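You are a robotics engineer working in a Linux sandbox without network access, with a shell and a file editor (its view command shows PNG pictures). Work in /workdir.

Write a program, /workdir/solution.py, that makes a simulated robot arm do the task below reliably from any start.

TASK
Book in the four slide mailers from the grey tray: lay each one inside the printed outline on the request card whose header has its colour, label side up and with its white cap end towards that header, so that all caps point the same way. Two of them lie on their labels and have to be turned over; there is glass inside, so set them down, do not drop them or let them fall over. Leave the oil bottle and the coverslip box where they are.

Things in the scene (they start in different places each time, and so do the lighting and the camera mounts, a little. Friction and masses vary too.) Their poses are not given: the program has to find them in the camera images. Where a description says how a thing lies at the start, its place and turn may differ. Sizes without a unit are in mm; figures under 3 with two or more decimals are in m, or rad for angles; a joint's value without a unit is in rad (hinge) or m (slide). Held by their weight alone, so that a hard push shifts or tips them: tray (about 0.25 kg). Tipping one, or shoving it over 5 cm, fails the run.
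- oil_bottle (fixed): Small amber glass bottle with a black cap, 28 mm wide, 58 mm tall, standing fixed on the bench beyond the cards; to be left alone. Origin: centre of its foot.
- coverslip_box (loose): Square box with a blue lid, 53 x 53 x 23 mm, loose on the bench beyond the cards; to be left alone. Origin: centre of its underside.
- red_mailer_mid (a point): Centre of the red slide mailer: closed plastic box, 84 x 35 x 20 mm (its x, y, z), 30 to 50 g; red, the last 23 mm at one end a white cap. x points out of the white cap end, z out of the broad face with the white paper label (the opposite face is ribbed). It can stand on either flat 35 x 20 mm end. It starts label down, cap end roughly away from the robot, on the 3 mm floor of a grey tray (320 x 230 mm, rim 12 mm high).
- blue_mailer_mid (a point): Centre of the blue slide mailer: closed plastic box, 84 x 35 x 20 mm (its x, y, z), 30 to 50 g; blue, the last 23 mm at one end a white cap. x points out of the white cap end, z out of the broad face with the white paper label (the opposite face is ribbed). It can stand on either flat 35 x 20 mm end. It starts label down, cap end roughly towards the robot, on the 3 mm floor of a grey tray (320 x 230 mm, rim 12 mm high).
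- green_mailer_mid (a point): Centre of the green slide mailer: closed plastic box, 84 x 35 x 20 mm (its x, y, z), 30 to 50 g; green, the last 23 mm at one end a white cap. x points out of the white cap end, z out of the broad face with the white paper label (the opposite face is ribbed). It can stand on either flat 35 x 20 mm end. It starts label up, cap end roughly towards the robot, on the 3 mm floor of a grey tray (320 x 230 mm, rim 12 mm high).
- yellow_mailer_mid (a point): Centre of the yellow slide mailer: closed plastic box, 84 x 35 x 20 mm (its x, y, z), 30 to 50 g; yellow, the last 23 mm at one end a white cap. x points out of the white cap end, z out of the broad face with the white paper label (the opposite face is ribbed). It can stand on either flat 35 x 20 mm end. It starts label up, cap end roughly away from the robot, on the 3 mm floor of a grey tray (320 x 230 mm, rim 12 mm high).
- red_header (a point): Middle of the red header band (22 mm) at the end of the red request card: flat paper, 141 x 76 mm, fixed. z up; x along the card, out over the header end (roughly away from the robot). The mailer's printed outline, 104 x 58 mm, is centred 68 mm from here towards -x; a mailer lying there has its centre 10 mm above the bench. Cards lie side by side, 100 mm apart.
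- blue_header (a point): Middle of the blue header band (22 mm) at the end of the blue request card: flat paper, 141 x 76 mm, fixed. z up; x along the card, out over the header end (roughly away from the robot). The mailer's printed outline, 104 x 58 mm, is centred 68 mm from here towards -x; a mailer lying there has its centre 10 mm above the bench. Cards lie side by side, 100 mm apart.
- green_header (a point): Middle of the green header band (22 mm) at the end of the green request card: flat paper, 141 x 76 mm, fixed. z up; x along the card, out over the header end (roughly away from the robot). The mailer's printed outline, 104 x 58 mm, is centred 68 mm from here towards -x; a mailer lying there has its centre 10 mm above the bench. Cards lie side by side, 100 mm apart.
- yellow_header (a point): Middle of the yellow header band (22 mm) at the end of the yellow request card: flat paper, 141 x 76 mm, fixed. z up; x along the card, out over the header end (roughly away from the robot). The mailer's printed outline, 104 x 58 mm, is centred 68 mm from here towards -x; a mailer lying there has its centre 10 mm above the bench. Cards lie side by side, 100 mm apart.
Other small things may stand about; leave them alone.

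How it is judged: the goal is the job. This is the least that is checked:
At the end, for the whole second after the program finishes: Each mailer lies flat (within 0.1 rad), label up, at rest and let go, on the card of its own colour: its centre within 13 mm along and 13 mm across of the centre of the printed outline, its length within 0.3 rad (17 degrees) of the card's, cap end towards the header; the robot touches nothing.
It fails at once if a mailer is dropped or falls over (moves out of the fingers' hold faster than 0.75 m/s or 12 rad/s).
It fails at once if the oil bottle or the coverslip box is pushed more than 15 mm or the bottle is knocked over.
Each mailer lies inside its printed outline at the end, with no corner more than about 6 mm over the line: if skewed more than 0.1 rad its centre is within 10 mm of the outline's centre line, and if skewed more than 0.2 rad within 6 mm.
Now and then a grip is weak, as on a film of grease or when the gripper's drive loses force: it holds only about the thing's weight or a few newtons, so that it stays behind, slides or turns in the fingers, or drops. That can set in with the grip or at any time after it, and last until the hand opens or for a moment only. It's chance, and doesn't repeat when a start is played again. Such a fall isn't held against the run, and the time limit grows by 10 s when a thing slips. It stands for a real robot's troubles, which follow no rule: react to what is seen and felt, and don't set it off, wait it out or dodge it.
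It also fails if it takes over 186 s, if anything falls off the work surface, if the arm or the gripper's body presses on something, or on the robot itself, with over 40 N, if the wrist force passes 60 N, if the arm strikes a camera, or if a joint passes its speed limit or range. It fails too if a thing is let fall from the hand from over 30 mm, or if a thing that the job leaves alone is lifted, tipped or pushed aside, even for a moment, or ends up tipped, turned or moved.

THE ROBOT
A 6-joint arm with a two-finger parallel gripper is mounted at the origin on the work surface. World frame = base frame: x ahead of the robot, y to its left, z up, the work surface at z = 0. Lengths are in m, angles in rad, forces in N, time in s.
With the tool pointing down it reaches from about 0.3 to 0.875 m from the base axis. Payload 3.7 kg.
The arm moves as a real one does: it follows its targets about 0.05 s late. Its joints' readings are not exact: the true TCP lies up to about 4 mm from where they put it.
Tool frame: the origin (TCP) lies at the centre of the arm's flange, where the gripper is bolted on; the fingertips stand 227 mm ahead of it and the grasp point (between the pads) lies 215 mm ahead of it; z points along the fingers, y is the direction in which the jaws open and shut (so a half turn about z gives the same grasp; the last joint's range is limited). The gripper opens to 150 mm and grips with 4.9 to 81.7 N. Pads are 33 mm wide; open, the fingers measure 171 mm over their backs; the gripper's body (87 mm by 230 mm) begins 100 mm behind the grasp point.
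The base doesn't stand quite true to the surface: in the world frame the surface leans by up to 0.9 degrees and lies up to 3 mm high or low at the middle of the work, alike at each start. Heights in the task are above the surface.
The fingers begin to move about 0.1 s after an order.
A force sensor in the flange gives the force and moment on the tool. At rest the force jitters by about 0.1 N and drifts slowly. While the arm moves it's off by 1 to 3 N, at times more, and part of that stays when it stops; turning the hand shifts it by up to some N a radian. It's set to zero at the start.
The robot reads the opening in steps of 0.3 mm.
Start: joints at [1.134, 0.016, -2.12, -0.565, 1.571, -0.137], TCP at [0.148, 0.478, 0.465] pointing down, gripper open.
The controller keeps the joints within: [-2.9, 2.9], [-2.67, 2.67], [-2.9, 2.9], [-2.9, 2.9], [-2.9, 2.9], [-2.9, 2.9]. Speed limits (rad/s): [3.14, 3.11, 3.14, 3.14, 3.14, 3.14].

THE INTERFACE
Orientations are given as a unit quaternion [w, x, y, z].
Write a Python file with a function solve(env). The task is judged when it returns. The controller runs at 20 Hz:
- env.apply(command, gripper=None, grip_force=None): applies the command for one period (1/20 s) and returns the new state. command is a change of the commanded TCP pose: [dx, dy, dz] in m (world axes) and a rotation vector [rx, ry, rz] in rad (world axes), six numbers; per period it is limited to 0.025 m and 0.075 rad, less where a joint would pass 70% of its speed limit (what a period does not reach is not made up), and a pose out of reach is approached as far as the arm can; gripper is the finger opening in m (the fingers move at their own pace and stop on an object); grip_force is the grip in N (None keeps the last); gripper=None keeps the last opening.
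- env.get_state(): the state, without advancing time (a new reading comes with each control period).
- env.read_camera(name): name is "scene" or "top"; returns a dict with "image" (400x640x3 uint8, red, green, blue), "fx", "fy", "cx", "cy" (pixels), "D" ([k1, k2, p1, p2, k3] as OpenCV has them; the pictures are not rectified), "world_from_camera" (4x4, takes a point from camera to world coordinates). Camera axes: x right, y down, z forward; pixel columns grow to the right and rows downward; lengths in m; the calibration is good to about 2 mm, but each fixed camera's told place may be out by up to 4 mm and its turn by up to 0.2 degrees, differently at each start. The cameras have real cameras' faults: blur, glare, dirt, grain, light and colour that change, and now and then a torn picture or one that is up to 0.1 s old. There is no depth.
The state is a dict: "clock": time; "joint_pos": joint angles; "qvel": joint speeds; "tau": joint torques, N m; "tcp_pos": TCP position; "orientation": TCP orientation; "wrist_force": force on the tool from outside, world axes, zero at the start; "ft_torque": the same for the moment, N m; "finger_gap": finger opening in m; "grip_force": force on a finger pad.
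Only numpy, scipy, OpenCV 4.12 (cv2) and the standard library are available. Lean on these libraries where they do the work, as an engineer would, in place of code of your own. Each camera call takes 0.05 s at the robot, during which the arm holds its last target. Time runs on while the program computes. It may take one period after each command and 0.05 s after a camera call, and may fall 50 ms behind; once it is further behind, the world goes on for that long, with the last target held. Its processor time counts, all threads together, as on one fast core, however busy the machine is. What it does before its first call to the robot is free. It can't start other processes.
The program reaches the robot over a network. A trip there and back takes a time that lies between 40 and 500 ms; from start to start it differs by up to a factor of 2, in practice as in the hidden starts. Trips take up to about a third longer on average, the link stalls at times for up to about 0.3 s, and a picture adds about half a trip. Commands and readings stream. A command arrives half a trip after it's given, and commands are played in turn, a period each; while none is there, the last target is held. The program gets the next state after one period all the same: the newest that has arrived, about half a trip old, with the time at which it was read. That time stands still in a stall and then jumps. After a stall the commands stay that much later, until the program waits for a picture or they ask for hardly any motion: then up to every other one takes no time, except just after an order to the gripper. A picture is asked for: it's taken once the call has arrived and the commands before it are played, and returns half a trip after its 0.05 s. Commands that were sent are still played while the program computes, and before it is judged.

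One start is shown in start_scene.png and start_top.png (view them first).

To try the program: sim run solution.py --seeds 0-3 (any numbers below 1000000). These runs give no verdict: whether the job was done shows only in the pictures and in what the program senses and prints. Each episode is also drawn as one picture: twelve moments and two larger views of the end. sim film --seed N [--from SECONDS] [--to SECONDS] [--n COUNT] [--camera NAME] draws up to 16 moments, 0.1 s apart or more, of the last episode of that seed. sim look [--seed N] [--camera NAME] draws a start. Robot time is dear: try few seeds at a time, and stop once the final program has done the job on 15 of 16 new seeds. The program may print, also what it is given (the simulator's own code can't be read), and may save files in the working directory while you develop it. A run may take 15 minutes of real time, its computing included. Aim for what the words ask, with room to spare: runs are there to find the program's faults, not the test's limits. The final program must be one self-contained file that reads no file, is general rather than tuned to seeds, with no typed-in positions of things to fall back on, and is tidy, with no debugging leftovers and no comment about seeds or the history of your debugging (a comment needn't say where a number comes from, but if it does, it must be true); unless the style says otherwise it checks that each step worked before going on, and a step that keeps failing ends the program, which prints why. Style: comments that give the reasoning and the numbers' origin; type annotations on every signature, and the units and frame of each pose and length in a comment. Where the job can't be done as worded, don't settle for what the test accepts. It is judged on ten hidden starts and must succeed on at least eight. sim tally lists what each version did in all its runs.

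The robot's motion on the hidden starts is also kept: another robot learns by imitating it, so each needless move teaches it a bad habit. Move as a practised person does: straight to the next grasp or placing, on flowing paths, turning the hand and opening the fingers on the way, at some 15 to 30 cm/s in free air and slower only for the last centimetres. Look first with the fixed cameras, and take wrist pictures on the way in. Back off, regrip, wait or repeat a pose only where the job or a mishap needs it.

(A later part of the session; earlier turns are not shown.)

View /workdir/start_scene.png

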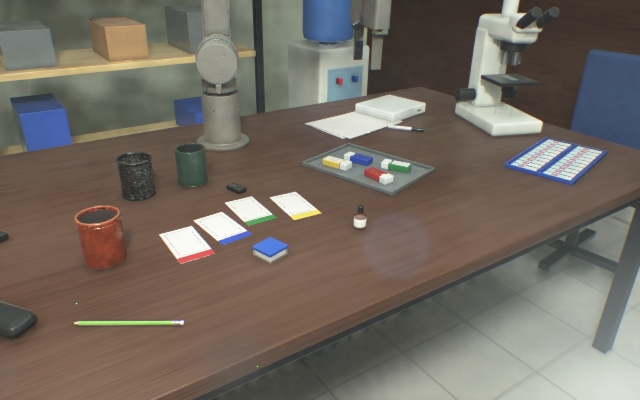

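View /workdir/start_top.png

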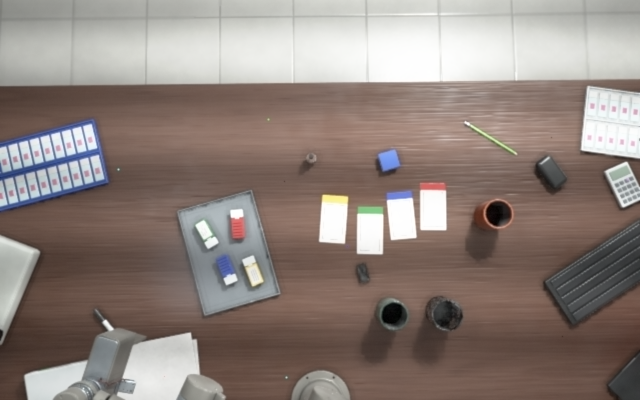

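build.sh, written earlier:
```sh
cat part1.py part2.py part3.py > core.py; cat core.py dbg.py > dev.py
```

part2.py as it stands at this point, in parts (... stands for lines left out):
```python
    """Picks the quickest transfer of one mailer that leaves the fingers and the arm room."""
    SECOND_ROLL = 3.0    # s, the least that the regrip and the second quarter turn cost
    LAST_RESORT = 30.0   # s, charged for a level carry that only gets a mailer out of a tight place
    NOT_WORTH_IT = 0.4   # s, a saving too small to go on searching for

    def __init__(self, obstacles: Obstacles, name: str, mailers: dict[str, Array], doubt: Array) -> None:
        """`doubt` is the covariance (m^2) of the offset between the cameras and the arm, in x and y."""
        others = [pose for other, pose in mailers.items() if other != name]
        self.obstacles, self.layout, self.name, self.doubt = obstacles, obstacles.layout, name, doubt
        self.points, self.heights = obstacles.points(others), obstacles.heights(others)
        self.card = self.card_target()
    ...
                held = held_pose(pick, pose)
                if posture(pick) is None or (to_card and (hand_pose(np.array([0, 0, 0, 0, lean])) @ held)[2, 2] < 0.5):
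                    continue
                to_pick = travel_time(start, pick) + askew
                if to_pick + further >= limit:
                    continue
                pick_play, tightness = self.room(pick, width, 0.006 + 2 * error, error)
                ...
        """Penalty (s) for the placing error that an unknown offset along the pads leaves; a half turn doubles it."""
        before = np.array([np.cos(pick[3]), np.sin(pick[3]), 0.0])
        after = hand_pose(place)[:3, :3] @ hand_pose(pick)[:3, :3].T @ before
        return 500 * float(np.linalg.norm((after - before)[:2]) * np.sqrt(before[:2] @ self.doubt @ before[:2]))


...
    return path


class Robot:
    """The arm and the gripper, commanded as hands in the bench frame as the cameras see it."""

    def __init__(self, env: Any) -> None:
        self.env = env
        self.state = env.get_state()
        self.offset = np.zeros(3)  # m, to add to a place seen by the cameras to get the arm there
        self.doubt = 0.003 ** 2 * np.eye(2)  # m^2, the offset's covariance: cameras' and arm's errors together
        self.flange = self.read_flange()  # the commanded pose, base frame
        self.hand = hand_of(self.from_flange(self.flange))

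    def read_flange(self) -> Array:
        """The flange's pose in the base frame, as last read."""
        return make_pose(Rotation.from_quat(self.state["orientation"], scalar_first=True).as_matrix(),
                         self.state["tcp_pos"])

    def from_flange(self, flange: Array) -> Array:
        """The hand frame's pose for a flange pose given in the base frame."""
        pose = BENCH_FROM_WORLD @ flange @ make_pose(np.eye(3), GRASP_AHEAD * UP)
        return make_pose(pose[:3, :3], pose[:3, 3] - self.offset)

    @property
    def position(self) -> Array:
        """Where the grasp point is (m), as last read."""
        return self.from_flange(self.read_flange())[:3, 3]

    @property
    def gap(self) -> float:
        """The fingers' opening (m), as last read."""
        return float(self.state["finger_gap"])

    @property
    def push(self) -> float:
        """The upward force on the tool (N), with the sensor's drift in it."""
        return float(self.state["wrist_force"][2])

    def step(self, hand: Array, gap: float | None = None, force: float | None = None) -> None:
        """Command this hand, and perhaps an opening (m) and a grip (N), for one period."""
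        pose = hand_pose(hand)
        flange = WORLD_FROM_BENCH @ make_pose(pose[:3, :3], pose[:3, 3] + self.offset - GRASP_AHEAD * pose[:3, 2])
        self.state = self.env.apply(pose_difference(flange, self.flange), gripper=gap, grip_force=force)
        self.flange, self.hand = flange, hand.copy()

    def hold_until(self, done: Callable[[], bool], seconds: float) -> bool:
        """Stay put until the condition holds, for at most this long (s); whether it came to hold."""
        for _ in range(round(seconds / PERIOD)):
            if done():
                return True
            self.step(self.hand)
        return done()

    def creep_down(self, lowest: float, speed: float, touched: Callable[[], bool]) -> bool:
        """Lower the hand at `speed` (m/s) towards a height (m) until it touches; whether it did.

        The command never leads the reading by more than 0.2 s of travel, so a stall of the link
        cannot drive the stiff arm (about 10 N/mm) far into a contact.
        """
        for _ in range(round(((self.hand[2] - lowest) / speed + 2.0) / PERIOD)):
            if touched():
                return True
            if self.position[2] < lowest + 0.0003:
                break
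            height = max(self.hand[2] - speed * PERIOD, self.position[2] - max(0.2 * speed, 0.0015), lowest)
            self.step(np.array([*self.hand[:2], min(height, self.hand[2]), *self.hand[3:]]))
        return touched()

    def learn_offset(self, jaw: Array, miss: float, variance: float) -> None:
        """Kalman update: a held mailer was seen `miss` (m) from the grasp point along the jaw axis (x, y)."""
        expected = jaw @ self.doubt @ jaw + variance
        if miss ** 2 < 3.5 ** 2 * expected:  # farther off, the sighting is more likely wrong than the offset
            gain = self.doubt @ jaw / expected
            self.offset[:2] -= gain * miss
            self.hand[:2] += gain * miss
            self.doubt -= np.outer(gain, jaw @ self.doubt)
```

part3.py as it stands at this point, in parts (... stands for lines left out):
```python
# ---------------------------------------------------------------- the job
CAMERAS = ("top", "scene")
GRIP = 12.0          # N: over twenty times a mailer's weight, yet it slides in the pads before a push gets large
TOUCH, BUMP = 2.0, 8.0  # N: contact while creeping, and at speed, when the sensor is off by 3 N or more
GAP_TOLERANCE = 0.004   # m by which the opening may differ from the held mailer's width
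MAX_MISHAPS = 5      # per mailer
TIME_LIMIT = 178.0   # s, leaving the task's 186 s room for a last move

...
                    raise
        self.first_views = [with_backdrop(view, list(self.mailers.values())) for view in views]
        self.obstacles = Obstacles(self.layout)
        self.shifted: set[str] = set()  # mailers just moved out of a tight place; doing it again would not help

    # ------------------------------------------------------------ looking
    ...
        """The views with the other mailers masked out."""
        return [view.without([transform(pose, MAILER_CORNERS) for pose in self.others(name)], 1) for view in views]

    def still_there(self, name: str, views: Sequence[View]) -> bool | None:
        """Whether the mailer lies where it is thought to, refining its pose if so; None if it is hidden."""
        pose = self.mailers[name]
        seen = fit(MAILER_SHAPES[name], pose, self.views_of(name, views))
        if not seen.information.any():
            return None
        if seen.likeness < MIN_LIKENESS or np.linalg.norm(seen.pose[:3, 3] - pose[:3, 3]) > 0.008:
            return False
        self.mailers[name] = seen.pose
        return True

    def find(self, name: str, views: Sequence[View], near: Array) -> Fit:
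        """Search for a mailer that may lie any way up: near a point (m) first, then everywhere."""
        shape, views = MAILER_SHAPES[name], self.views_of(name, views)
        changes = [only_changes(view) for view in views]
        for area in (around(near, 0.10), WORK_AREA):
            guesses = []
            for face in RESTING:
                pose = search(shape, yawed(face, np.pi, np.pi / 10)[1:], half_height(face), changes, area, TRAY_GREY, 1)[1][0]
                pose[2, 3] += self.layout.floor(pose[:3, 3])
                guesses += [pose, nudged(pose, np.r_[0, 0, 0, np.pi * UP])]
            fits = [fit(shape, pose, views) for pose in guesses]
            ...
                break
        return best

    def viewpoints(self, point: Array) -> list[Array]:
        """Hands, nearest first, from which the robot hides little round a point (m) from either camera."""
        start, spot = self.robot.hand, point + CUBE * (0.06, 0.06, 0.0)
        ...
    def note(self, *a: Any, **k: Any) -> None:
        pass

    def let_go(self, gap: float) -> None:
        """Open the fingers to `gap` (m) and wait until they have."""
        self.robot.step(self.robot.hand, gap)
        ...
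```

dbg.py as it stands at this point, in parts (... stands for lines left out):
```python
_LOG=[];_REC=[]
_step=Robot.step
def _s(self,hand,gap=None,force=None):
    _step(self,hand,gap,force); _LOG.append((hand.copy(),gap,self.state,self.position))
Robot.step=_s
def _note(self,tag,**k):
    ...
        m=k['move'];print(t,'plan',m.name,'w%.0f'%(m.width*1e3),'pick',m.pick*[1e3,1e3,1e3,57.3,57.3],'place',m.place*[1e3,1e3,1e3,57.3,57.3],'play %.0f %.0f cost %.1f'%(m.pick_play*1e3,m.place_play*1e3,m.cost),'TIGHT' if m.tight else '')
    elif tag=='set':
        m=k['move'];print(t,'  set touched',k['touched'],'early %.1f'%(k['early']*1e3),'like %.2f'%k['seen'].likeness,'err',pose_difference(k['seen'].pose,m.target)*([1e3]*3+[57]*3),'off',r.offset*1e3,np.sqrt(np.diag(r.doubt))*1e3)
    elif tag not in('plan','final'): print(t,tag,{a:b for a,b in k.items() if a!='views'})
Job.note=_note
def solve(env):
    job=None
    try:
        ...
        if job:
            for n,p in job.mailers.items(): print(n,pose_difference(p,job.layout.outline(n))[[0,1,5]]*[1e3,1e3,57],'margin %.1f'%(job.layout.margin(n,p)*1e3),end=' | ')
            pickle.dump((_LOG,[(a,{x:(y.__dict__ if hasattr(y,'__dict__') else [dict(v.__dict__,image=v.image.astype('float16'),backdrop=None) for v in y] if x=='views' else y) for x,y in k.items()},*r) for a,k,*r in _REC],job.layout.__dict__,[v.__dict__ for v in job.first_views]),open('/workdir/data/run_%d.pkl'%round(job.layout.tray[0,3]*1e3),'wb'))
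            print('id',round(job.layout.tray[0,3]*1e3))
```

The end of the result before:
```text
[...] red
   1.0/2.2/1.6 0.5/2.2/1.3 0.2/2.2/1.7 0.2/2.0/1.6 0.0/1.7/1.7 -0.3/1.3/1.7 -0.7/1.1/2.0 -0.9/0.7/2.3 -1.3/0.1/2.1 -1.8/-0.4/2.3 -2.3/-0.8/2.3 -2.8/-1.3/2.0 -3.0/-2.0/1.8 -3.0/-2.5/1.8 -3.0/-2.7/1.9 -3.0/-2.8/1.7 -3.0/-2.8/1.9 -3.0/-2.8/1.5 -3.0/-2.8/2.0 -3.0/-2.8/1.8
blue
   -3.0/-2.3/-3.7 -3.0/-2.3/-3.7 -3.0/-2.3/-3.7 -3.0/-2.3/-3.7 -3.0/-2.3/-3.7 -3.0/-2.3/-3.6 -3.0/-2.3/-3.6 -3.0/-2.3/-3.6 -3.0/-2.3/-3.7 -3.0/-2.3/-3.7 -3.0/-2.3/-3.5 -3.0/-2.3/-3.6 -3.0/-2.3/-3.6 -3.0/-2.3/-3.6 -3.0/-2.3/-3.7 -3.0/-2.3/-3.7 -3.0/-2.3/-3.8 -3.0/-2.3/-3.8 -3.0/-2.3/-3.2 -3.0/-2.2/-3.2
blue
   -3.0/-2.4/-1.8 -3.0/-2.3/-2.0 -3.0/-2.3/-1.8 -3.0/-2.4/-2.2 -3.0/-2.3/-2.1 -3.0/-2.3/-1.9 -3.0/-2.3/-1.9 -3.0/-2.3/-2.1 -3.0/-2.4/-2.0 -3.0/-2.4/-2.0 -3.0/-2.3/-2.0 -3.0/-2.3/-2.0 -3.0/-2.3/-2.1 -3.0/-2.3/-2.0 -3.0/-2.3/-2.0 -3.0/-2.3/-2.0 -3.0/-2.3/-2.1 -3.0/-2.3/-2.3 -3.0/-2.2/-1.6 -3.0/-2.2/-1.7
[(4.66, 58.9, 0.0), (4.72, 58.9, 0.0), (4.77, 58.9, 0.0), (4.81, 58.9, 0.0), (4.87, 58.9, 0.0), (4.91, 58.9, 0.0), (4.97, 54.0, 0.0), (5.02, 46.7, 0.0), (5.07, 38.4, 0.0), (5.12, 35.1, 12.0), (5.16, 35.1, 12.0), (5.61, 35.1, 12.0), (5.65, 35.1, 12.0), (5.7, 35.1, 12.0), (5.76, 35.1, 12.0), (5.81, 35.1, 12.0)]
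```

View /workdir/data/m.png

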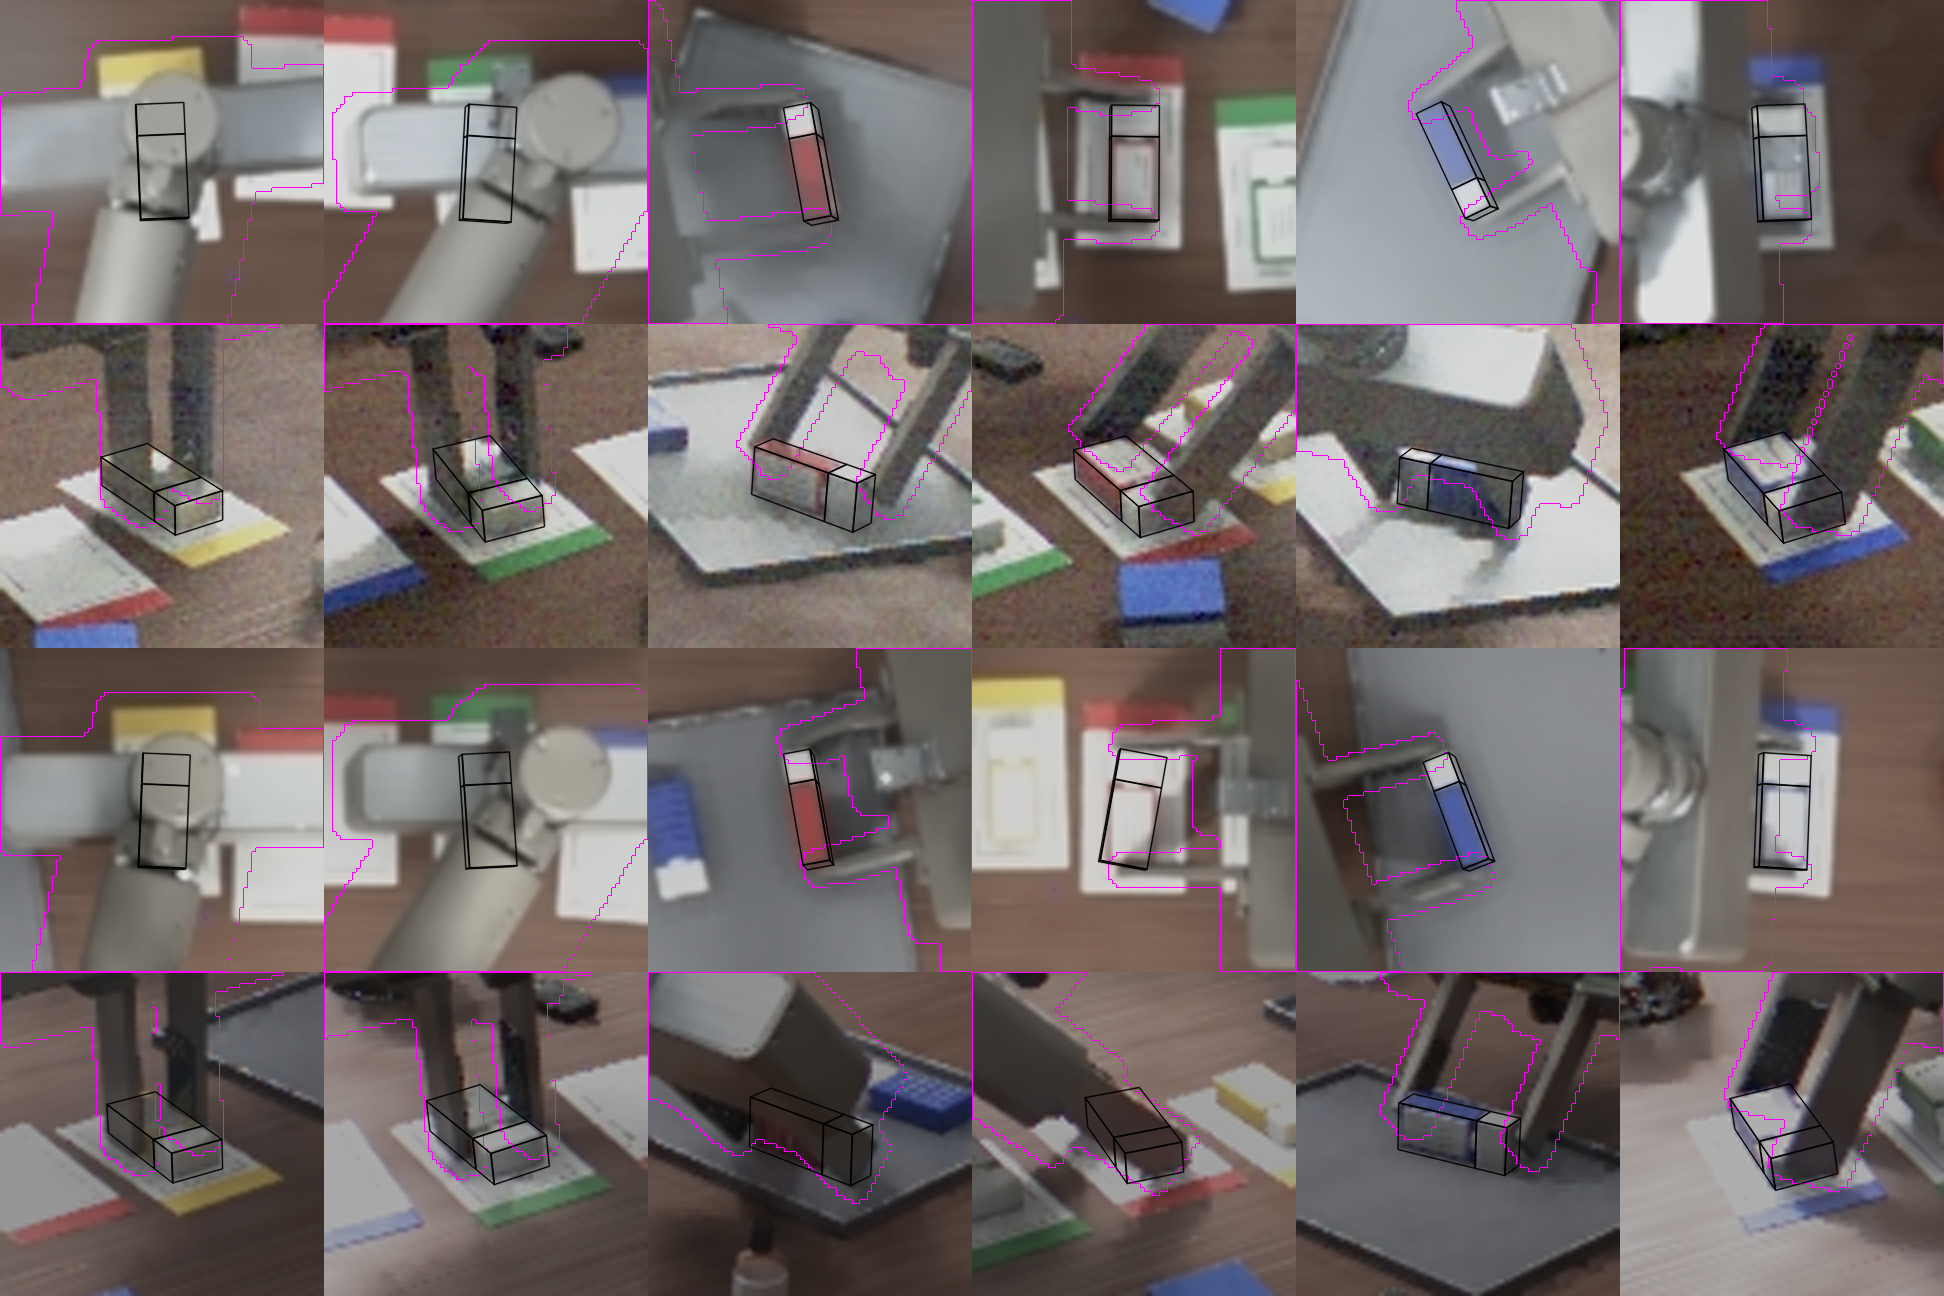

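```bash
cd /workdir; python3 - <<'E'
s=open('part2.py').read()
def rep(a,b):
    global s
    assert a in s,a
    s=s.replace(a,b)
a=s.index('class Robot')
s=s[:a]+'''class Robot:
    """The arm and the gripper, commanded as hands in the bench frame as the cameras see it."""

    def __init__(self, env: Any) -> None:
        self.env = env
        self.state = env.get_state()
        self.offset = np.zeros(3)  # m, to add to a place seen by the cameras to get the arm there
        self.doubt = 0.003 ** 2 * np.eye(2)  # m^2, the offset's covariance: cameras' and arm's errors together
        self.flange = self.read_flange()  # the commanded pose, base frame
        self.hand = self.actual
        # The jaw axis starts level with the base, not the bench; the difference (rad) is faded out.
        self.askew = rotation_vector((BENCH_FROM_WORLD @ self.flange)[:3, :3] @ hand_pose(self.hand)[:3, :3].T)

    def read_flange(self) -> Array:
        """The flange's pose in the base frame, as last read."""
        return make_pose(Rotation.from_quat(self.state["orientation"], scalar_first=True).as_matrix(),
                         self.state["tcp_pos"])

    @property
    def actual(self) -> Array:
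        """The hand as last read; it trails the commanded one, and settles up to 2 mm from it."""
        hand = hand_of(BENCH_FROM_WORLD @ self.read_flange() @ make_pose(np.eye(3), GRASP_AHEAD * UP))
        hand[:3] -= self.offset
        return hand

    @property
    def gap(self) -> float:
        """The fingers' opening (m), as last read."""
        return float(self.state["finger_gap"])

    @property
    def push(self) -> float:
        """The upward force on the tool (N), with the sensor's drift in it."""
        return float(self.state["wrist_force"][2])

    def step(self, hand: Array, gap: float | None = None, force: float | None = None) -> None:
        """Command this hand, and perhaps an opening (m) and a grip (N), for one period."""
        self.askew *= 0.9
        rotation = turn(self.askew) @ hand_pose(hand)[:3, :3]
        flange = WORLD_FROM_BENCH @ make_pose(rotation, hand[:3] + self.offset - GRASP_AHEAD * rotation[:, 2])
        self.state = self.env.apply(pose_difference(flange, self.flange), gripper=gap, grip_force=force)
        self.flange, self.hand = flange, hand.copy()

    def hold_until(self, done: Callable[[], bool], seconds: float) -> bool:
        """Stay put until the condition holds, for at most this long (s); whether it came to hold."""
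        for _ in range(round(seconds / PERIOD)):
            if done():
                return True
            self.step(self.hand)
        return done()

    def creep_down(self, lowest: float, speed: float, push: float) -> bool:
        """Lower the hand at `speed` (m/s) towards a height (m) until the force reads `push` (N); whether it did.

        The command never leads the reading by more than 2.5 mm, so a stall of the link cannot
        drive the stiff arm (up to 13 N/mm, measured) far into a contact.
        """
        for _ in range(round((2 * (self.hand[2] - lowest) / speed + 1.0) / PERIOD)):
            if self.push > push or self.actual[2] < lowest + 0.001:
                break
            height = min(self.hand[2], max(self.hand[2] - speed * PERIOD, self.actual[2] - 0.0025, lowest))
            self.step(np.array([*self.hand[:2], height, *self.hand[3:]]))
        return self.push > push

    def learn_offset(self, jaw: Array, miss: float, variance: float) -> None:
        """Kalman update: a mailer was seen `miss` (m) from where the jaws centred it, along their axis (x, y)."""
        if miss ** 2 < 3.5 ** 2 * (jaw @ self.doubt @ jaw + variance):  # farther off, it has been moved
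            gain = self.doubt @ jaw / (jaw @ self.doubt @ jaw + variance)
            self.offset[:2] -= gain * miss
            self.hand[:2] += gain * miss
            self.doubt = narrowed(self.doubt, jaw, variance)


def narrowed(doubt: Array, direction: Array, variance: float) -> Array:
    """A covariance (m^2) after a measurement with this variance (m^2) along a direction."""
    spread = doubt @ direction
    return doubt - np.outer(spread, spread) / (direction @ spread + variance)
'''
rep('''mailers: dict[str, Array], doubt: Array) -> None:
        """`doubt` is the covariance (m^2) of the offset between the cameras and the arm, in x and y."""''','''mailers: dict[str, Array], doubt: Array, later: Array) -> None:
        """`doubt` is the covariance (m^2; x, y) of the camera-to-arm offset now, `later` once the jaws have closed."""''')
rep("self.name, self.doubt = obstacles, obstacles.layout, name, doubt","self.name = obstacles, obstacles.layout, name\n        self.doubt, self.later = doubt, later")
rep("np.sqrt(before[:2] @ self.doubt @ before[:2])","np.sqrt(before[:2] @ self.later @ before[:2])")
rep('''                to_pick = travel_time(start, pick) + askew
''','''                to_pick = travel_time(start, pick) + askew + (self.BY_THE_ENDS if axis == 0 and not degrees else 0.0)
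''')
rep('''    NOT_WORTH_IT =''','''    BY_THE_ENDS = 1.5    # s: across is the natural grip, and gives the offset that the later rolls depend on
    NOT_WORTH_IT =''')
open('part2.py','w').write(s)

s=open('part3.py').read()
rep("TOUCH, BUMP = 2.0, 8.0  # N: contact while creeping, and at speed, when the sensor is off by 3 N or more",
"""LIGHT_GRIP = 5.0     # N, the gripper's least
TOUCH, BUMP = 3.0, 9.0  # N: contact while creeping, and at speed, when the sensor is off by 3 N or more
SIGHTING = 0.0012 ** 2  # m^2, a fit's bias and the offset's change across the bench""")
rep('''        self.shifted: set''','''        # Mailers set down but not seen since: where the arm (bench frame, no offset) centred each, and along what axis.
        self.unseen: dict[str, tuple[Array, Array]] = {}
        self.shifted: set''')
a=s.index('    def still_there');b=s.index('    def find')
s=s[:a]+'''    def still_there(self, name: str, views: Sequence[View]) -> bool | None:
        """Whether the mailer lies where it is thought to, refining its pose if so; None if it is hidden.

        The first sighting of a mailer that the jaws centred also shows where the arm really was.
        """
        pose = self.mailers[name]
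        seen = fit(MAILER_SHAPES[name], pose, self.views_of(name, views))
        self.note("check", name=name, seen=seen, views=views, pose=pose)
        if not seen.information.any():
            return None
        if seen.likeness < MIN_LIKENESS or np.linalg.norm(seen.pose[:3, 3] - pose[:3, 3]) > 0.012:
            return False
        self.mailers[name] = seen.pose
        if name in self.unseen:
            centre, jaw = self.unseen.pop(name)
            self.robot.learn_offset(jaw, jaw @ (seen.pose[:3, 3] + self.robot.offset - centre)[:2],
                                    jaw @ np.linalg.inv(seen.information)[:2, :2] @ jaw + SIGHTING)
        return True

'''+s[b:]
a=s.index('    def viewpoints');b=s.index('    def let_go')
s=s[:a]+'''    def viewpoints(self, point: Array, reach: float) -> list[Array]:
        """Hands, best first, from which the robot hides little within `reach` (m) of a point (m) on the bench."""
        start, heights = self.robot.hand, self.obstacles.heights(list(self.mailers.values()))
        spots = [view.region(point + CUBE * (reach, reach, 0.0), 0) > 0 for view in self.first_views]
        found = []
        for side, lean in itertools.product((0.06, -0.06, 0.12, -0.12, 0.2, -0.2), {start[4], 0.0}):
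            hand = np.array([start[0], start[1] + side, 0.13, start[3], lean])
            if self.obstacles.arm_headroom(heights, hand) > 0.02:
                solids = robot_solids(hand, self.robot.gap)
                hidden = sum(1 - np.mean(view.without(solids, 2).free[spot]) for view, spot in zip(self.first_views, spots))
                found.append((travel_time(start, hand) + 10 * hidden, hand))
        return [hand for _, hand in sorted(found, key=lambda item: item[0])]

    def take_stock(self, name: str, near: Array, lost: bool) -> None:
        """Move out of the cameras' way and see where every mailer lies.

        The named one should be near a point (m); if it is `lost`, its last known pose is not tried.
        """
        robot = self.robot
        last_seen = {other: pose[:3, 3] for other, pose in self.mailers.items()} | {name: near}
        missing = [name] if lost else []
        if lost:
            del self.mailers[name]
        for hand in self.viewpoints(near, 0.07 if lost else 0.04)[:3]:
            for step in route(self.obstacles, self.obstacles.heights(list(self.mailers.values())), robot.hand, hand,
                              robot.gap, rises=(max(hand[2] - robot.hand[2], 0.0),)):
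                robot.step(step)
            robot.hold_until(lambda: np.linalg.norm(robot.actual[:3] - robot.hand[:3]) < 0.004, 1.0)
            views = self.look(frames=3 if missing else 1)
            # After a mishap any mailer may have been knocked; otherwise only those not seen yet are in doubt.
            for other in list(self.mailers if lost else self.unseen):
                if self.still_there(other, views) is False:
                    missing.insert(0, other)  # first, as the dropped one may lie on top of it
                    del self.mailers[other]
            for other in list(missing):
                self.unseen.pop(other, None)
                seen = self.find(other, views, last_seen[other])
                self.note("found", name=other, seen=seen, views=views)
                if seen.likeness > MIN_LIKENESS:
                    self.mailers[other] = seen.pose
                    missing.remove(other)
            if not missing and name not in self.unseen:
                return
        if missing:
            raise Failure(f"cannot find the {missing[0]} mailer again")

    # ------------------------------------------------------------ handling
    def follow(self, path: Array, gap: float | None = None, width: float | None = None) -> float:
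        """Run through a path of hands that ends going down: the force (N) that reads as no contact there.

        It stops early on a bump from below. `gap` (m) is an opening to take on the way, `width` (m)
        that of a held mailer.
        """
        robot = self.robot
        # The force reading shifts as the hand turns, so it is only watched once the turning is over.
        watched = np.abs(path - path[-1])[:, 3:].max(axis=1) < 0.02
        readings = [robot.push]
        for i, hand in enumerate(path):
            robot.step(hand, gap if i == len(path) // 3 else None)
            if width is not None:
                self.check_held(width)
            if not watched[i] or i < len(path) // 2:
                readings = []
            readings.append(robot.push)
            if robot.push > np.median(readings[-10:]) + BUMP:
                robot.step(np.array([*hand[:2], max(hand[2], robot.actual[2] - 0.0005), *hand[3:]]))
                break
        return float(np.median(readings[-8:]))

    def check_held(self, width: float) -> None:
        """Raise a mishap unless the opening shows a mailer of this width (m) between the fingers."""
        if abs(self.robot.gap - width) > GAP_TOLERANCE:
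            raise Mishap("it slipped from the fingers")

    def pick(self, move: Transfer, regrip: bool) -> Array:
        """Go to the mailer and grip it: its pose in the hand frame. In a regrip the hand only swings round it."""
        robot, gap = self.robot, move.width + 2 * move.pick_play
        if regrip:
            self.follow(arc(robot.hand, unwound(robot.hand, move.pick), 0.0, 0.0)[0])
        else:
            # In a tight place the fingers creep past the tops of things, as a knock at speed would be hard.
            above = move.pick + np.array([0, 0, 0.022 if move.tight else 0.0, 0, 0])
            free = self.follow(route(self.obstacles, self.obstacles.heights(list(self.mailers.values())), robot.hand,
                                     above, max(gap, robot.gap) if robot.hand[2] < 0.1 else gap), gap=gap)
            if robot.hand[2] > above[2] + 0.002 or (move.tight and robot.creep_down(move.pick[2], 0.025, free + 2 * TOUCH)):
                raise Mishap("a finger met something on the way down")

        # Closing by only 12 mm more than needed keeps the fingers off a mailer that slips.
        robot.step(robot.hand, move.width - 0.012, GRIP)
        # The fingers take 0.3 s, long enough to look at the mailers that were laid down before.
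        if any(name != move.name for name in self.unseen):
            views = self.look()
            for name in [name for name in self.unseen if name != move.name]:
                self.still_there(name, views)
        self.unseen.pop(move.name, None)
        gaps: list[float] = []

        def stopped() -> bool:
            gaps.append(robot.gap)
            steady = robot.state["grip_force"] > GRIP / 2 or (len(gaps) > 3 and gaps[-4] - gaps[-1] < 0.0007)
            return steady and gaps[-1] < move.width + GAP_TOLERANCE

        robot.hold_until(stopped, 1.5)
        if abs(robot.gap - move.width) > GAP_TOLERANCE:
            raise Mishap("the fingers did not close on it")
        return held_pose(robot.actual, self.mailers[move.name])

    def lower(self, path: Array, height: float, width: float) -> bool:
        """Follow a path with a mailer of this width (m), then creep until it touches, due at a hand height (m)."""
        free = self.follow(path, width=width)
        touched = self.robot.creep_down(height - TIP_CLEARANCE - 0.001, 0.012, free + TOUCH)
        self.check_held(width)
        return touched

    def turned_in_hand(self, name: str, held: Array, angles: Sequence[float], views: Sequence[View]) -> list[tuple[float, Fit]]:
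        """Fits of a mailer that touches the floor, for each angle (rad) it may have turned by between the pads."""
        hand = hand_pose(self.robot.actual)
        pose = hand @ held
        pivot = (pose[:3, 3] + hand[:3, 3]) / 2  # about the middle of the pads' hold
        freedoms = np.vstack([np.column_stack([hand[:3, 1], np.cross(UP, hand[:3, 1])]), np.zeros((3, 2))])
        fits = []
        for angle in angles:
            swing = turn(hand[:3, 1], angle)
            guess = make_pose(swing @ pose[:3, :3], pivot + swing @ (pose[:3, 3] - pivot))
            guess[2, 3] = self.layout.floor(guess[:3, 3]) + half_height(guess[:3, :3])
            fits.append((angle, fit(MAILER_SHAPES[name], guess, views, freedoms, blurs=(1.2 * BLUR,))))
        return fits

    def set_down(self, move: Transfer, held: Array) -> None:
        """Carry the mailer to its target and lower it until it touches; a mishap if it does not then lie as planned."""
        robot = self.robot
        place = hand_of(move.target @ np.linalg.inv(held))
        touched = self.lower(route(self.obstacles, self.obstacles.heights(self.others(move.name)), robot.hand,
                                   place + np.array([0, 0, 0.002, 0, 0]), robot.gap, held), place[2], move.width)
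        early = robot.actual[2] - place[2]
        views = self.views_of(move.name, self.look())
        fits = self.turned_in_hand(move.name, held, [0.0], views)
        self.note("set", move=move, touched=touched, early=early, seen=fits[0][1], views=views, held=held, actual=robot.actual)
        pose = hand_pose(robot.actual) @ held
        self.mailers[move.name] = make_pose(levelled(pose[:3, :3]), [*pose[:2, 3], move.target[2, 3]])
        self.unseen[move.name] = pose[:3, 3] + robot.offset, hand_pose(robot.hand)[:2, 1]

    def note(self, *a: Any, **k: Any) -> None:
        pass

'''+s[b:]
a=s.index('    def let_go');b=s.index('def solve(')
s=s[:a]+'''    def wait_open(self, gap: float) -> None:
        """Wait until the fingers, told to open to `gap` (m), have let go."""
        if not self.robot.hold_until(lambda: self.robot.gap > gap - 0.005, 2.0):
            raise Failure("the fingers do not open")

    # ------------------------------------------------------------ deciding
    def next_transfer(self) -> Transfer | None:
        """The best next transfer over all mailers not yet in their outlines; None when all are."""
        best, pending = None, [name for name, pose in self.mailers.items() if self.layout.margin(name, pose) < 0]
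        later = self.robot.doubt
        for _, jaw in self.unseen.values():
            later = narrowed(later, jaw, SIGHTING)
        # Those nearest to label up come first: they are cheapest, and so cut the search for the rest short.
        for name in sorted(pending, key=lambda name: -self.mailers[name][2, 2]):
            planner = Planner(self.obstacles, name, self.mailers, self.robot.doubt, later)
            most = Planner.SECOND_ROLL if name in self.shifted else Planner.LAST_RESORT
            best = planner.best(self.robot.hand, self.mailers[name], best.cost if best else np.inf, most) or best
        if pending and best is None:
            raise Failure(f"no grasp within reach for: {', '.join(pending)}")
        self.note("plan", move=best)
        return best

    def run(self) -> None:
        """Transfer mailers until all four have been seen in their outlines."""
        robot, tries = self.robot, dict.fromkeys(COLOURS, 0)
        move, regrip = self.next_transfer(), False
        while move is not None:
            name, gap = move.name, move.width + 2 * move.place_play
            tries[name] += 1
            if tries[name] > MAX_TRANSFERS:
                raise Failure(f"the {name} mailer keeps going wrong")
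            if robot.state["clock"] > TIME_LIMIT:
                raise Failure("out of time")
            try:
                self.set_down(move, self.pick(move, regrip))
            except Mishap as mishap:
                print(f"{name} mailer: {mishap}; looking for it")
                robot.step(robot.hand, gap)
                self.wait_open(gap)
                self.shifted.discard(name)
                self.take_stock(name, robot.actual[:3] * (1, 1, 0), lost=True)
                move, regrip = self.next_transfer(), False
                continue
            if move.further == Planner.LAST_RESORT:
                self.shifted.add(name)
            robot.step(robot.hand, gap)
            move = self.next_transfer()  # planned while the fingers open
            self.wait_open(gap)
            regrip = move is not None and move.name == name and np.allclose(
                [*move.pick[:2], wrapped(move.pick[3] - robot.hand[3])], [*robot.hand[:2], 0.0], atol=0.05)
            if move is None:
                self.take_stock(name, self.mailers[name][:3, 3], lost=False)
                move = self.next_transfer()


'''+s[b:]
rep("MAX_MISHAPS = 5      # per mailer","MAX_TRANSFERS = 8    # per mailer; it takes one or two")
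open('part3.py','w').write(s)
s=open('dbg.py').read()
rep("self.position","self.actual")
rep("    elif tag not in","""    elif tag=='check': print(t,'   check',k['name'],'like %.2f'%k['seen'].likeness,pose_difference(k['seen'].pose,k['pose'])[[0,1,5]]*[1e3,1e3,57])
    elif tag=='found': print(t,'   found',k['name'],'like %.2f'%k['seen'].likeness,k['seen'].pose[:3,3]*1e3,k['seen'].pose[2,:3]*10,'yaw %.0f'%np.degrees(np.arctan2(k['seen'].pose[1,0],k['seen'].pose[0,0])))
    elif tag not in""")
rep("            print('id'","""            w=[(round(l[2]['clock'],1),round(l[2]['grip_force'],1)) for a,l in zip(_LOG,_LOG[1:]) if a[2]['grip_force']>11 and .2<l[2]['grip_force']<11 and abs(a[2]['finger_gap']-l[2]['finger_gap'])<.0004]
            print('weak',w,'off',job.robot.offset*1e3)
            print('id'""")
open('dbg.py','w').write(s)
E
sh build.sh; sim run dev.py --seeds 1,4,9,11
```

```text
seed 1: stopped at 39.67 s: the arm or the gripper's body pressed on something with over 40 N (arm forearm on pen_holder_cup_near1_c4) (39.67 s, 2.03 s of it while the program computed)
  peaks (forces smoothed over 0.04 s; joint_speed as a share of its limit): {'wrist_N': 15.19, 'joint_speed': 0.51}
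  printed:
    0.0 plan yellow w35 pick [426.5  34.3  20.   -0.3   0. ] place [ 531.  -151.7   17.     0.4    0. ] play 12 6 cost 3.9 
    7.7   set touched True early 0.2 like 0.52 err [ 4.1 -1.8  0.2  0.  -0.3  0. ] off [0. 0. 0.] [3. 3.]
    7.8 plan green w84 pick [554.4  86.1  20.  -82.6   0. ] place [ 528.7 -253.6   17.    93.6    0. ] play 12 6 cost 7.4 
    10.4    check yellow like 0.67 [0.9 0.5 0.1]
    14.6   set touched True early 0.3 like 0.00 err [ 1.  -0.2  0.  -0.1 -0.  -0. ] off [ 0.  -0.4  0. ] [3.  1.2]
    14.6 plan red w84 pick [556.2 161.6  28.2  93.2 -45. ] place [557.4 138.8  28.2  93.2  45. ] play 12 6 cost 7.5 
    17.9    check green like 0.76 [-5.4 -0.6 -0.7]
    21.3   set touched True early -3.5 like 0.97 err [ 0.5  0.   0.1  0.3  0.  -0.1] off [ 4.6 -0.3  0. ] [1.2 1.2]
    21.3 plan red w84 pick [556.5 170.3  28.2  93.1 -45. ] place [526.3 -54.4  25.2  92.6  45. ] play 8 6 cost 3.7 
    27.4   set touched False early -5.0 like 0.83 err [-0.6  1.4  0.   0.1  0.  -0. ] off [ 4.6 -0.3  0. ] [1.2 1.2]
    27.4 plan blue w84 pick [433.4 120.2  28.2  88.4 -45. ] place [432.8  97.4  28.2  88.4  45. ] play 8 6 cost 8.5 
    30.7    check red like 0.72 [-0.8  0.8 -0.6]
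    34.0   set touched True early -3.3 like 0.96 err [ 0.4  0.9  0.1  0.3 -0.  -0.1] off [ 4.9 -0.3  0. ] [0.9 1.2]
    34.1 plan blue w84 pick [434.7 128.8  28.2  88.3 -45. ] place [ 537.6 -336.5   25.2  -83.4   45. ] play 8 6 cost 5.0 
    red [-0.4 -1.8 -0.7] margin 9.3 | blue [-104.2  457.8  122.4] margin -inf | green [-4.3 -0.8 -0.7] margin 5.4 | yellow [2.7 0.1 0.1] margin 7.2 | weak [] off [ 4.9 -0.3  0. ]
    id 496
seed 4: ran (46.93 s, 2.01 s of it while the program computed)
  peaks (forces smoothed over 0.04 s; joint_speed as a share of its limit): {'wrist_N': 15.96, 'joint_speed': 0.51}
  printed:
    0.0 plan yellow w35 pick [508.  127.2  20.   33.8   0. ] place [542.7 -52.2  17.    1.8   0. ] play 12 6 cost 3.8 
    7.7   set touched True early -0.1 like 0.00 err [ 1.6 -0.1  0.2  0.  -0.3  0. ] off [0. 0. 0.] [3. 3.]
    7.8 plan red w84 pick [623.4 133.8  28.2  89.9 -45. ] place [548.2 100.1  28.2  89.9  45. ] play 12 6 cost 7.4 
    10.6    check yellow like 0.70 [-1.2  0.6 -0.4]
    13.8   set touched True early -3.0 like 0.97 err [-3.9  0.3  0.1  0.3 -0.  -0.1] off [ 0.  -0.5  0. ] [3.  1.2]
    13.9 plan red w84 pick [549.1 131.5  28.2  89.8 -45. ] place [ 527.5 -150.    25.2   89.8   45. ] play 12 6 cost 3.6 
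    19.8   set touched True early -2.1 like 0.72 err [-5.7  1.9  0.   0.1 -0.  -0.1] off [ 0.  -0.5  0. ] [3.  1.2]
    19.9 plan green w35 pick [483.8 213.3  20.   11.4   0. ] place [ 528.6 -245.8   17.  -179.3    0. ] play 9 6 cost 6.1 
    23.1    check red like 0.73 [-5.6  1.2 -0.9]
    27.3   set touched True early 0.0 like 0.56 err [ 0.3  0.8  0.1  0.  -0.1  0. ] off [ 4.7 -0.4  0. ] [1.2 1.2]
    27.4 plan blue w84 pick [598.6 233.   28.2 103.4 -45. ] place [551.7 100.5  28.2 103.4  45. ] play 8 6 cost 11.1 
    32.9    check green like 0.65 [-1.8  1.  -0.6]
    36.4   set touched True early -4.9 like 0.96 err [ 0.2 -0.3  0.   0.1  0.  -0. ] off [ 4.7 -0.9  0. ] [1.2 0.9]
    36.5 plan blue w84 pick [545.6 129.2  28.3 103.4 -60. ] place [ 503.9 -334.7   23.6  -93.5   30. ] play 8 6 cost 5.1 
    44.0   set touched True early -1.7 like 0.62 err [-1.9 -0.1  0.1 -0.3  0.  -0.1] off [ 4.7 -0.9  0. ] [1.2 0.9]
    45.5    check blue like 0.69 [-1.7  0.5 -0.8]
    DONE 45.5
    red [-4.3  1.6 -1. ] margin 5.4 | blue [-1.2 -0.7 -0.9] margin 8.6 | green [-1.1  0.7 -0.6] margin 8.7 | yellow [ 0.4  0.5 -0.4] margin 9.4 | weak [(14.0, 0.6), (44.2, 0.3)] off [ 5.5 -0.9  0. ]
    id 540
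seed 9: ran (45.58 s, 1.67 s of it while the program computed)
  peaks (forces smoothed over 0.04 s; joint_speed as a share of its limit): {'wrist_N': 15.24, 'joint_speed': 0.51}
  printed:
    0.0 plan yellow w35 pick [586.6 292.   20.   -1.7   0. ] place [ 519.4 -247.9   17.     6.7    0. ] play 12 6 cost 4.5 
    8.8   set touched True early -0.1 like 0.61 err [-3.2 -1.4  0.2  0.  -0.3  0. ] off [0. 0. 0.] [3. 3.]
    8.8 plan green w84 pick [448.1 310.9  20.  -93.4   0. ] place [ 501.6 -354.3   17.    94.5    0. ] play 12 6 cost 8.2 
    12.3    check yellow like 0.70 [-3.2 -0.7 -1. ]
    16.9   set touched True early 0.1 like 0.00 err [ 1.1 -0.6  0.  -0.1 -0.  -0. ] off [-0.   0.3  0. ] [3.  1.2]
    16.9 plan blue w84 pick [580.6 207.1  28.2  66.5 -45. ] place [569.7 252.5  28.2 -67.5  45. ] play 11 6 cost 9.3 
    20.6    check green like 0.74 [ 0.5 -4.7 -1.5]
    25.0   set touched False early -5.3 like 0.78 err [ 1.  -3.3  0.  -0.1 -0.  -0. ] off [-0.1  0.2  0. ] [1.2 1.2]
    25.0 plan blue w84 pick [581.4 224.3  28.2 -67.5 -45. ] place [ 554.4 -140.5   25.2  -96.    45. ] play 8 6 cost 3.8 
    30.6   set touched True early -1.4 like 0.67 err [ 0.1 -1.6  0.1 -0.3  0.   0. ] off [-0.1  0.2  0. ] [1.2 1.2]
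    30.6 plan red w84 pick [421.5 244.4  28.2 -87.1  45. ] place [512.5 232.2  28.2 -64.1 -45. ] play 8 6 cost 7.3 
    33.5    check blue like 0.67 [-0.  -1.9 -1.8]
    37.0   set touched False early -5.3 like 0.66 err [ 0.2  1.1  0.  -0.1 -0.   0. ] off [-0.2  0.2  0. ] [0.9 1.2]
    37.0 plan red w84 pick [499.5 259.4  28.2 -64.1  45. ] place [582.3 -51.6  25.2 -84.  -45. ] play 8 6 cost 3.5 
    42.7   set touched True early -0.5 like 0.62 err [ 0.8  0.5  0.  -0.  -0.  -0.1] off [-0.2  0.2  0. ] [0.9 1.2]
    44.2    check red like 0.66 [ 1.1 -1.6 -1.9]
    DONE 44.2
    red [ 2.2 -1.7 -2. ] margin 7.4 | blue [ 0.7 -2.6 -1.8] margin 7.7 | green [ 1.6 -5.3 -1.5] margin 5.0 | yellow [-1.8 -1.1 -1. ] margin 7.8 | weak [(37.1, 1.8)] off [-0.5  0.2  0. ]
    id 506
seed 11: stopped at 84.43 s: the program stopped with an error, or used up its computing time (84.43 s, 29.37 s of it while the program computed)
  peaks (forces smoothed over 0.04 s; joint_speed as a share of its limit): {'wrist_N': 17.31, 'joint_speed': 0.54}
  printed:
    Traceback (most recent call last):
      File "/workdir/dev.py", line 1407, in solve
        pickle.dump((_LOG,[(a,{x:(y.__dict__ if hasattr(y,'__dict__') else [dict(v.__dict__,image=v.image.astype('float16'),backdrop=None) for v in y] if x=='views' else y) for x,y in k.items()},*r) for a,k,*r in _REC],job.layout.__dict__,[v.__dict__ for v in job.first_views]),open('/workdir/data/run_%d.pkl'%round(job.layout.tray[0,3]*1e3),'wb'))
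        ~~~~~~~~~~~^^^^^^^^^^^^^^^^^^^^^^^^^^^^^^^^^^^^^^^^^^^^^^^^^^^^^^^^^^^^^^^^^^^^^^^^^^^^^^^^^^^^^^^^^^^^^^^^^^^^^^^^^^^^^^^^^^^^^^^^^^^^^^^^^^^^^^^^^^^^^^^^^^^^^^^^^^^^^^^^^^^^^^^^^^^^^^^^^^^^^^^^^^^^^^^^^^^^^^^^^^^^^^^^^^^^^^^^^^^^^^^^^^^^^^^^^^^^^^^^^^^^^^^^^^^^^^^^^^^^^^^^^^^^^^^^^^^^^^^^^^^^^^^^^^^^^^^^^^^^^^^^^^^^^^^^^^^^^^^^^^^^^^^^^
    OSError: [Errno 27] File too large
    0.0 plan yellow w35 pick [363.9 222.2  20.   -9.5   0. ] place [527.7 -51.7  17.   -3.8   0. ] play 12 6 cost 3.9 
    7.5   set touched True early -0.1 like 0.70 err [ 4.8 -3.   0.2 -0.  -0.3  0. ] off [0. 0. 0.] [3. 3.]
    7.5 plan green w35 pick [487.9 331.9  20.   24.6   0. ] place [ 496.9 -147.7   17.  -174.2    0. ] play 12 6 cost 7.7 
    10.4    check yellow like 0.54 [ 1.4 -3.2 -0.3]
    14.8   set touched True early -0.4 like 0.00 err [ 1.1 -0.4  0.1  0.  -0.2  0. ] off [0. 0. 0.] [3. 3.]
    14.9 plan red w84 pick [332.2 313.5  28.2 -78.6  45. ] place [416.7 315.5  28.2 -78.6 -45. ] play 11 6 cost 10.7 
    18.6    check yellow like 0.54 [ 1.5 -3.1 -0.3]
    18.6    check green like 0.54 [-16.2  -2.5  -0.6]
    21.9   set touched True early -3.3 like 0.93 err [-4.6 -2.9  0.   0.2  0.  -0. ] off [0. 0. 0.] [3. 3.]
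    21.9 plan red w84 pick [411.1 346.2  28.2 -78.6  45. ] place [ 520.7 -261.8   25.2  -89.2  -45. ] play 12 6 cost 4.7 
    24.1    check yellow like 0.54 [ 1.5 -3.2 -0.3]
    24.1    check green like 0.52 [-16.2  -2.5  -0.6]
    28.5   set touched True early -0.3 like 0.18 err [ 0.3  0.2  0.  -0.1 -0.  -0. ] off [0. 0. 0.] [3. 3.]
    28.6 plan blue w84 pick [506.  257.8  28.2 -89.8  45. ] place [500.6 224.7  28.2 -64.2 -45. ] play 11 6 cost 11.1 
    32.7    check yellow like 0.44 [ 1.5 -3.1 -0.3]
    32.7    check green like 0.57 [-16.2  -2.5  -0.6]
    32.7    check red like 0.50 [-5.6 -1.7 -1.3]
    36.0   set touched True early -3.4 like 0.74 err [-4.3 -1.1  0.   0.   0.  -0.1] off [0. 0. 0.] [3. 3.]
    36.1 plan blue w84 pick [489.2 251.4  28.3 -64.3  60. ] place [ 518.1 -348.1   23.6   84.8  -30. ] play 12 6 cost 4.8 
    38.4    check yellow like 0.51 [ 1.4 -3.2 -0.3]
    38.4    check green like 0.55 [-16.2  -2.5  -0.6]
    38.4    check red like 0.55 [-5.7 -1.8 -1.2]
    43.3   set touched True early -0.1 like 0.74 err [-6.2 -2.6  0.  -0.2  0.  -0. ] off [0. 0. 0.] [3. 3.]
    45.0    check yellow like 0.85 [ 0.1 -2.7  0.3]
    45.0    check green like 0.92 [-16.4  -2.6  -0.4]
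    45.0    check red like 0.71 [-5.6 -1.8 -1.3]
    45.0    check blue like 0.58 [-5.7 -2.3 -0.3]
    45.0    found blue like 0.77 [ 719.7 -152.4   10. ] [  0.   0. -10.] yaw 152
    45.0    found green like 0.92 [ 481.  -150.8   10. ] [ 0.  0. 10.] yaw 6
    45.0 plan green w35 pick [ 481.  -150.8   17.     5.6    0. ] place [ 496.9 -147.7   17.     5.8    0. ] play 8 6 cost 1.5 
    54.1   set touched True early -0.0 like 0.00 err [ 1.5 -0.2  0.2  0.  -0.3  0. ] off [4.6 2.  0. ] [1.3 1.2]
    54.1 plan blue w35 pick [ 719.7 -152.4   17.   -28.5    0. ] place [488.7 288.1  20.  -28.5   0. ] play 8 6 cost 36.4 TIGHT
    blue mailer: a finger met something on the way down; looking for it
    59.4    check red like 0.63 [-1.1  0.4 -0.1]
    59.4    check yellow like 0.50 [ 1.3 -0.5 -0.7]
    59.4    check green like 0.51 [ 1.1  0.6 -1.1]
    59.4    found green like 0.51 [ 561.4 -148.9   42. ] [-10.   0.   0.] yaw 5
    59.4    found yellow like 0.52 [610.5 -81.5  10. ] [  0.   0. -10.] yaw 152
    59.4    found blue like 0.46 [710.5 557.2  17.5] [ 0. 10.  0.] yaw -29
    72.7    check red like 0.61 [-0.1  0.1 -0.1]
    72.7    found green like 0.49 [ 499.8 -147.4   10. ] [ 0.  0. 10.] yaw 4
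    72.7    found yellow like 0.45 [530.7 -55.1  10. ] [ 0.  0. 10.] yaw -4
    72.7    found blue like 0.70 [ 724.8 -174.7   10. ] [  0.   0. -10.] yaw -108
    84.4    check red like 0.60 [ 0.7 -0.6  0.1]
    84.4    check blue like 0.73 [ 6.8 -2.6  1.5]
    84.4    found red like 0.27 [622.5 346.8  10. ] [ 0.  0. 10.] yaw -79
    84.4    found green like 0.54 [ 499.2 -147.3   10. ] [ 0.  0. 10.] yaw 5
    84.4    found yellow like 0.82 [530.5 -55.2  10. ] [ 0.  0. 10.] yaw -4
    Stopped cannot find the red mailer again
    blue [214.2 178.5  -0. ] margin -inf | yellow [ 2.8 -3.4 -0.4] margin 6.9 | 
seed 1 drawn, picture: /workdir/pics/film_39_1.png
seed 4 drawn, picture: /workdir/pics/film_39_4.png
seed 9 drawn, picture: /workdir/pics/film_39_9.png
seed 11 drawn, picture: /workdir/pics/film_39_11.png
4 run
```

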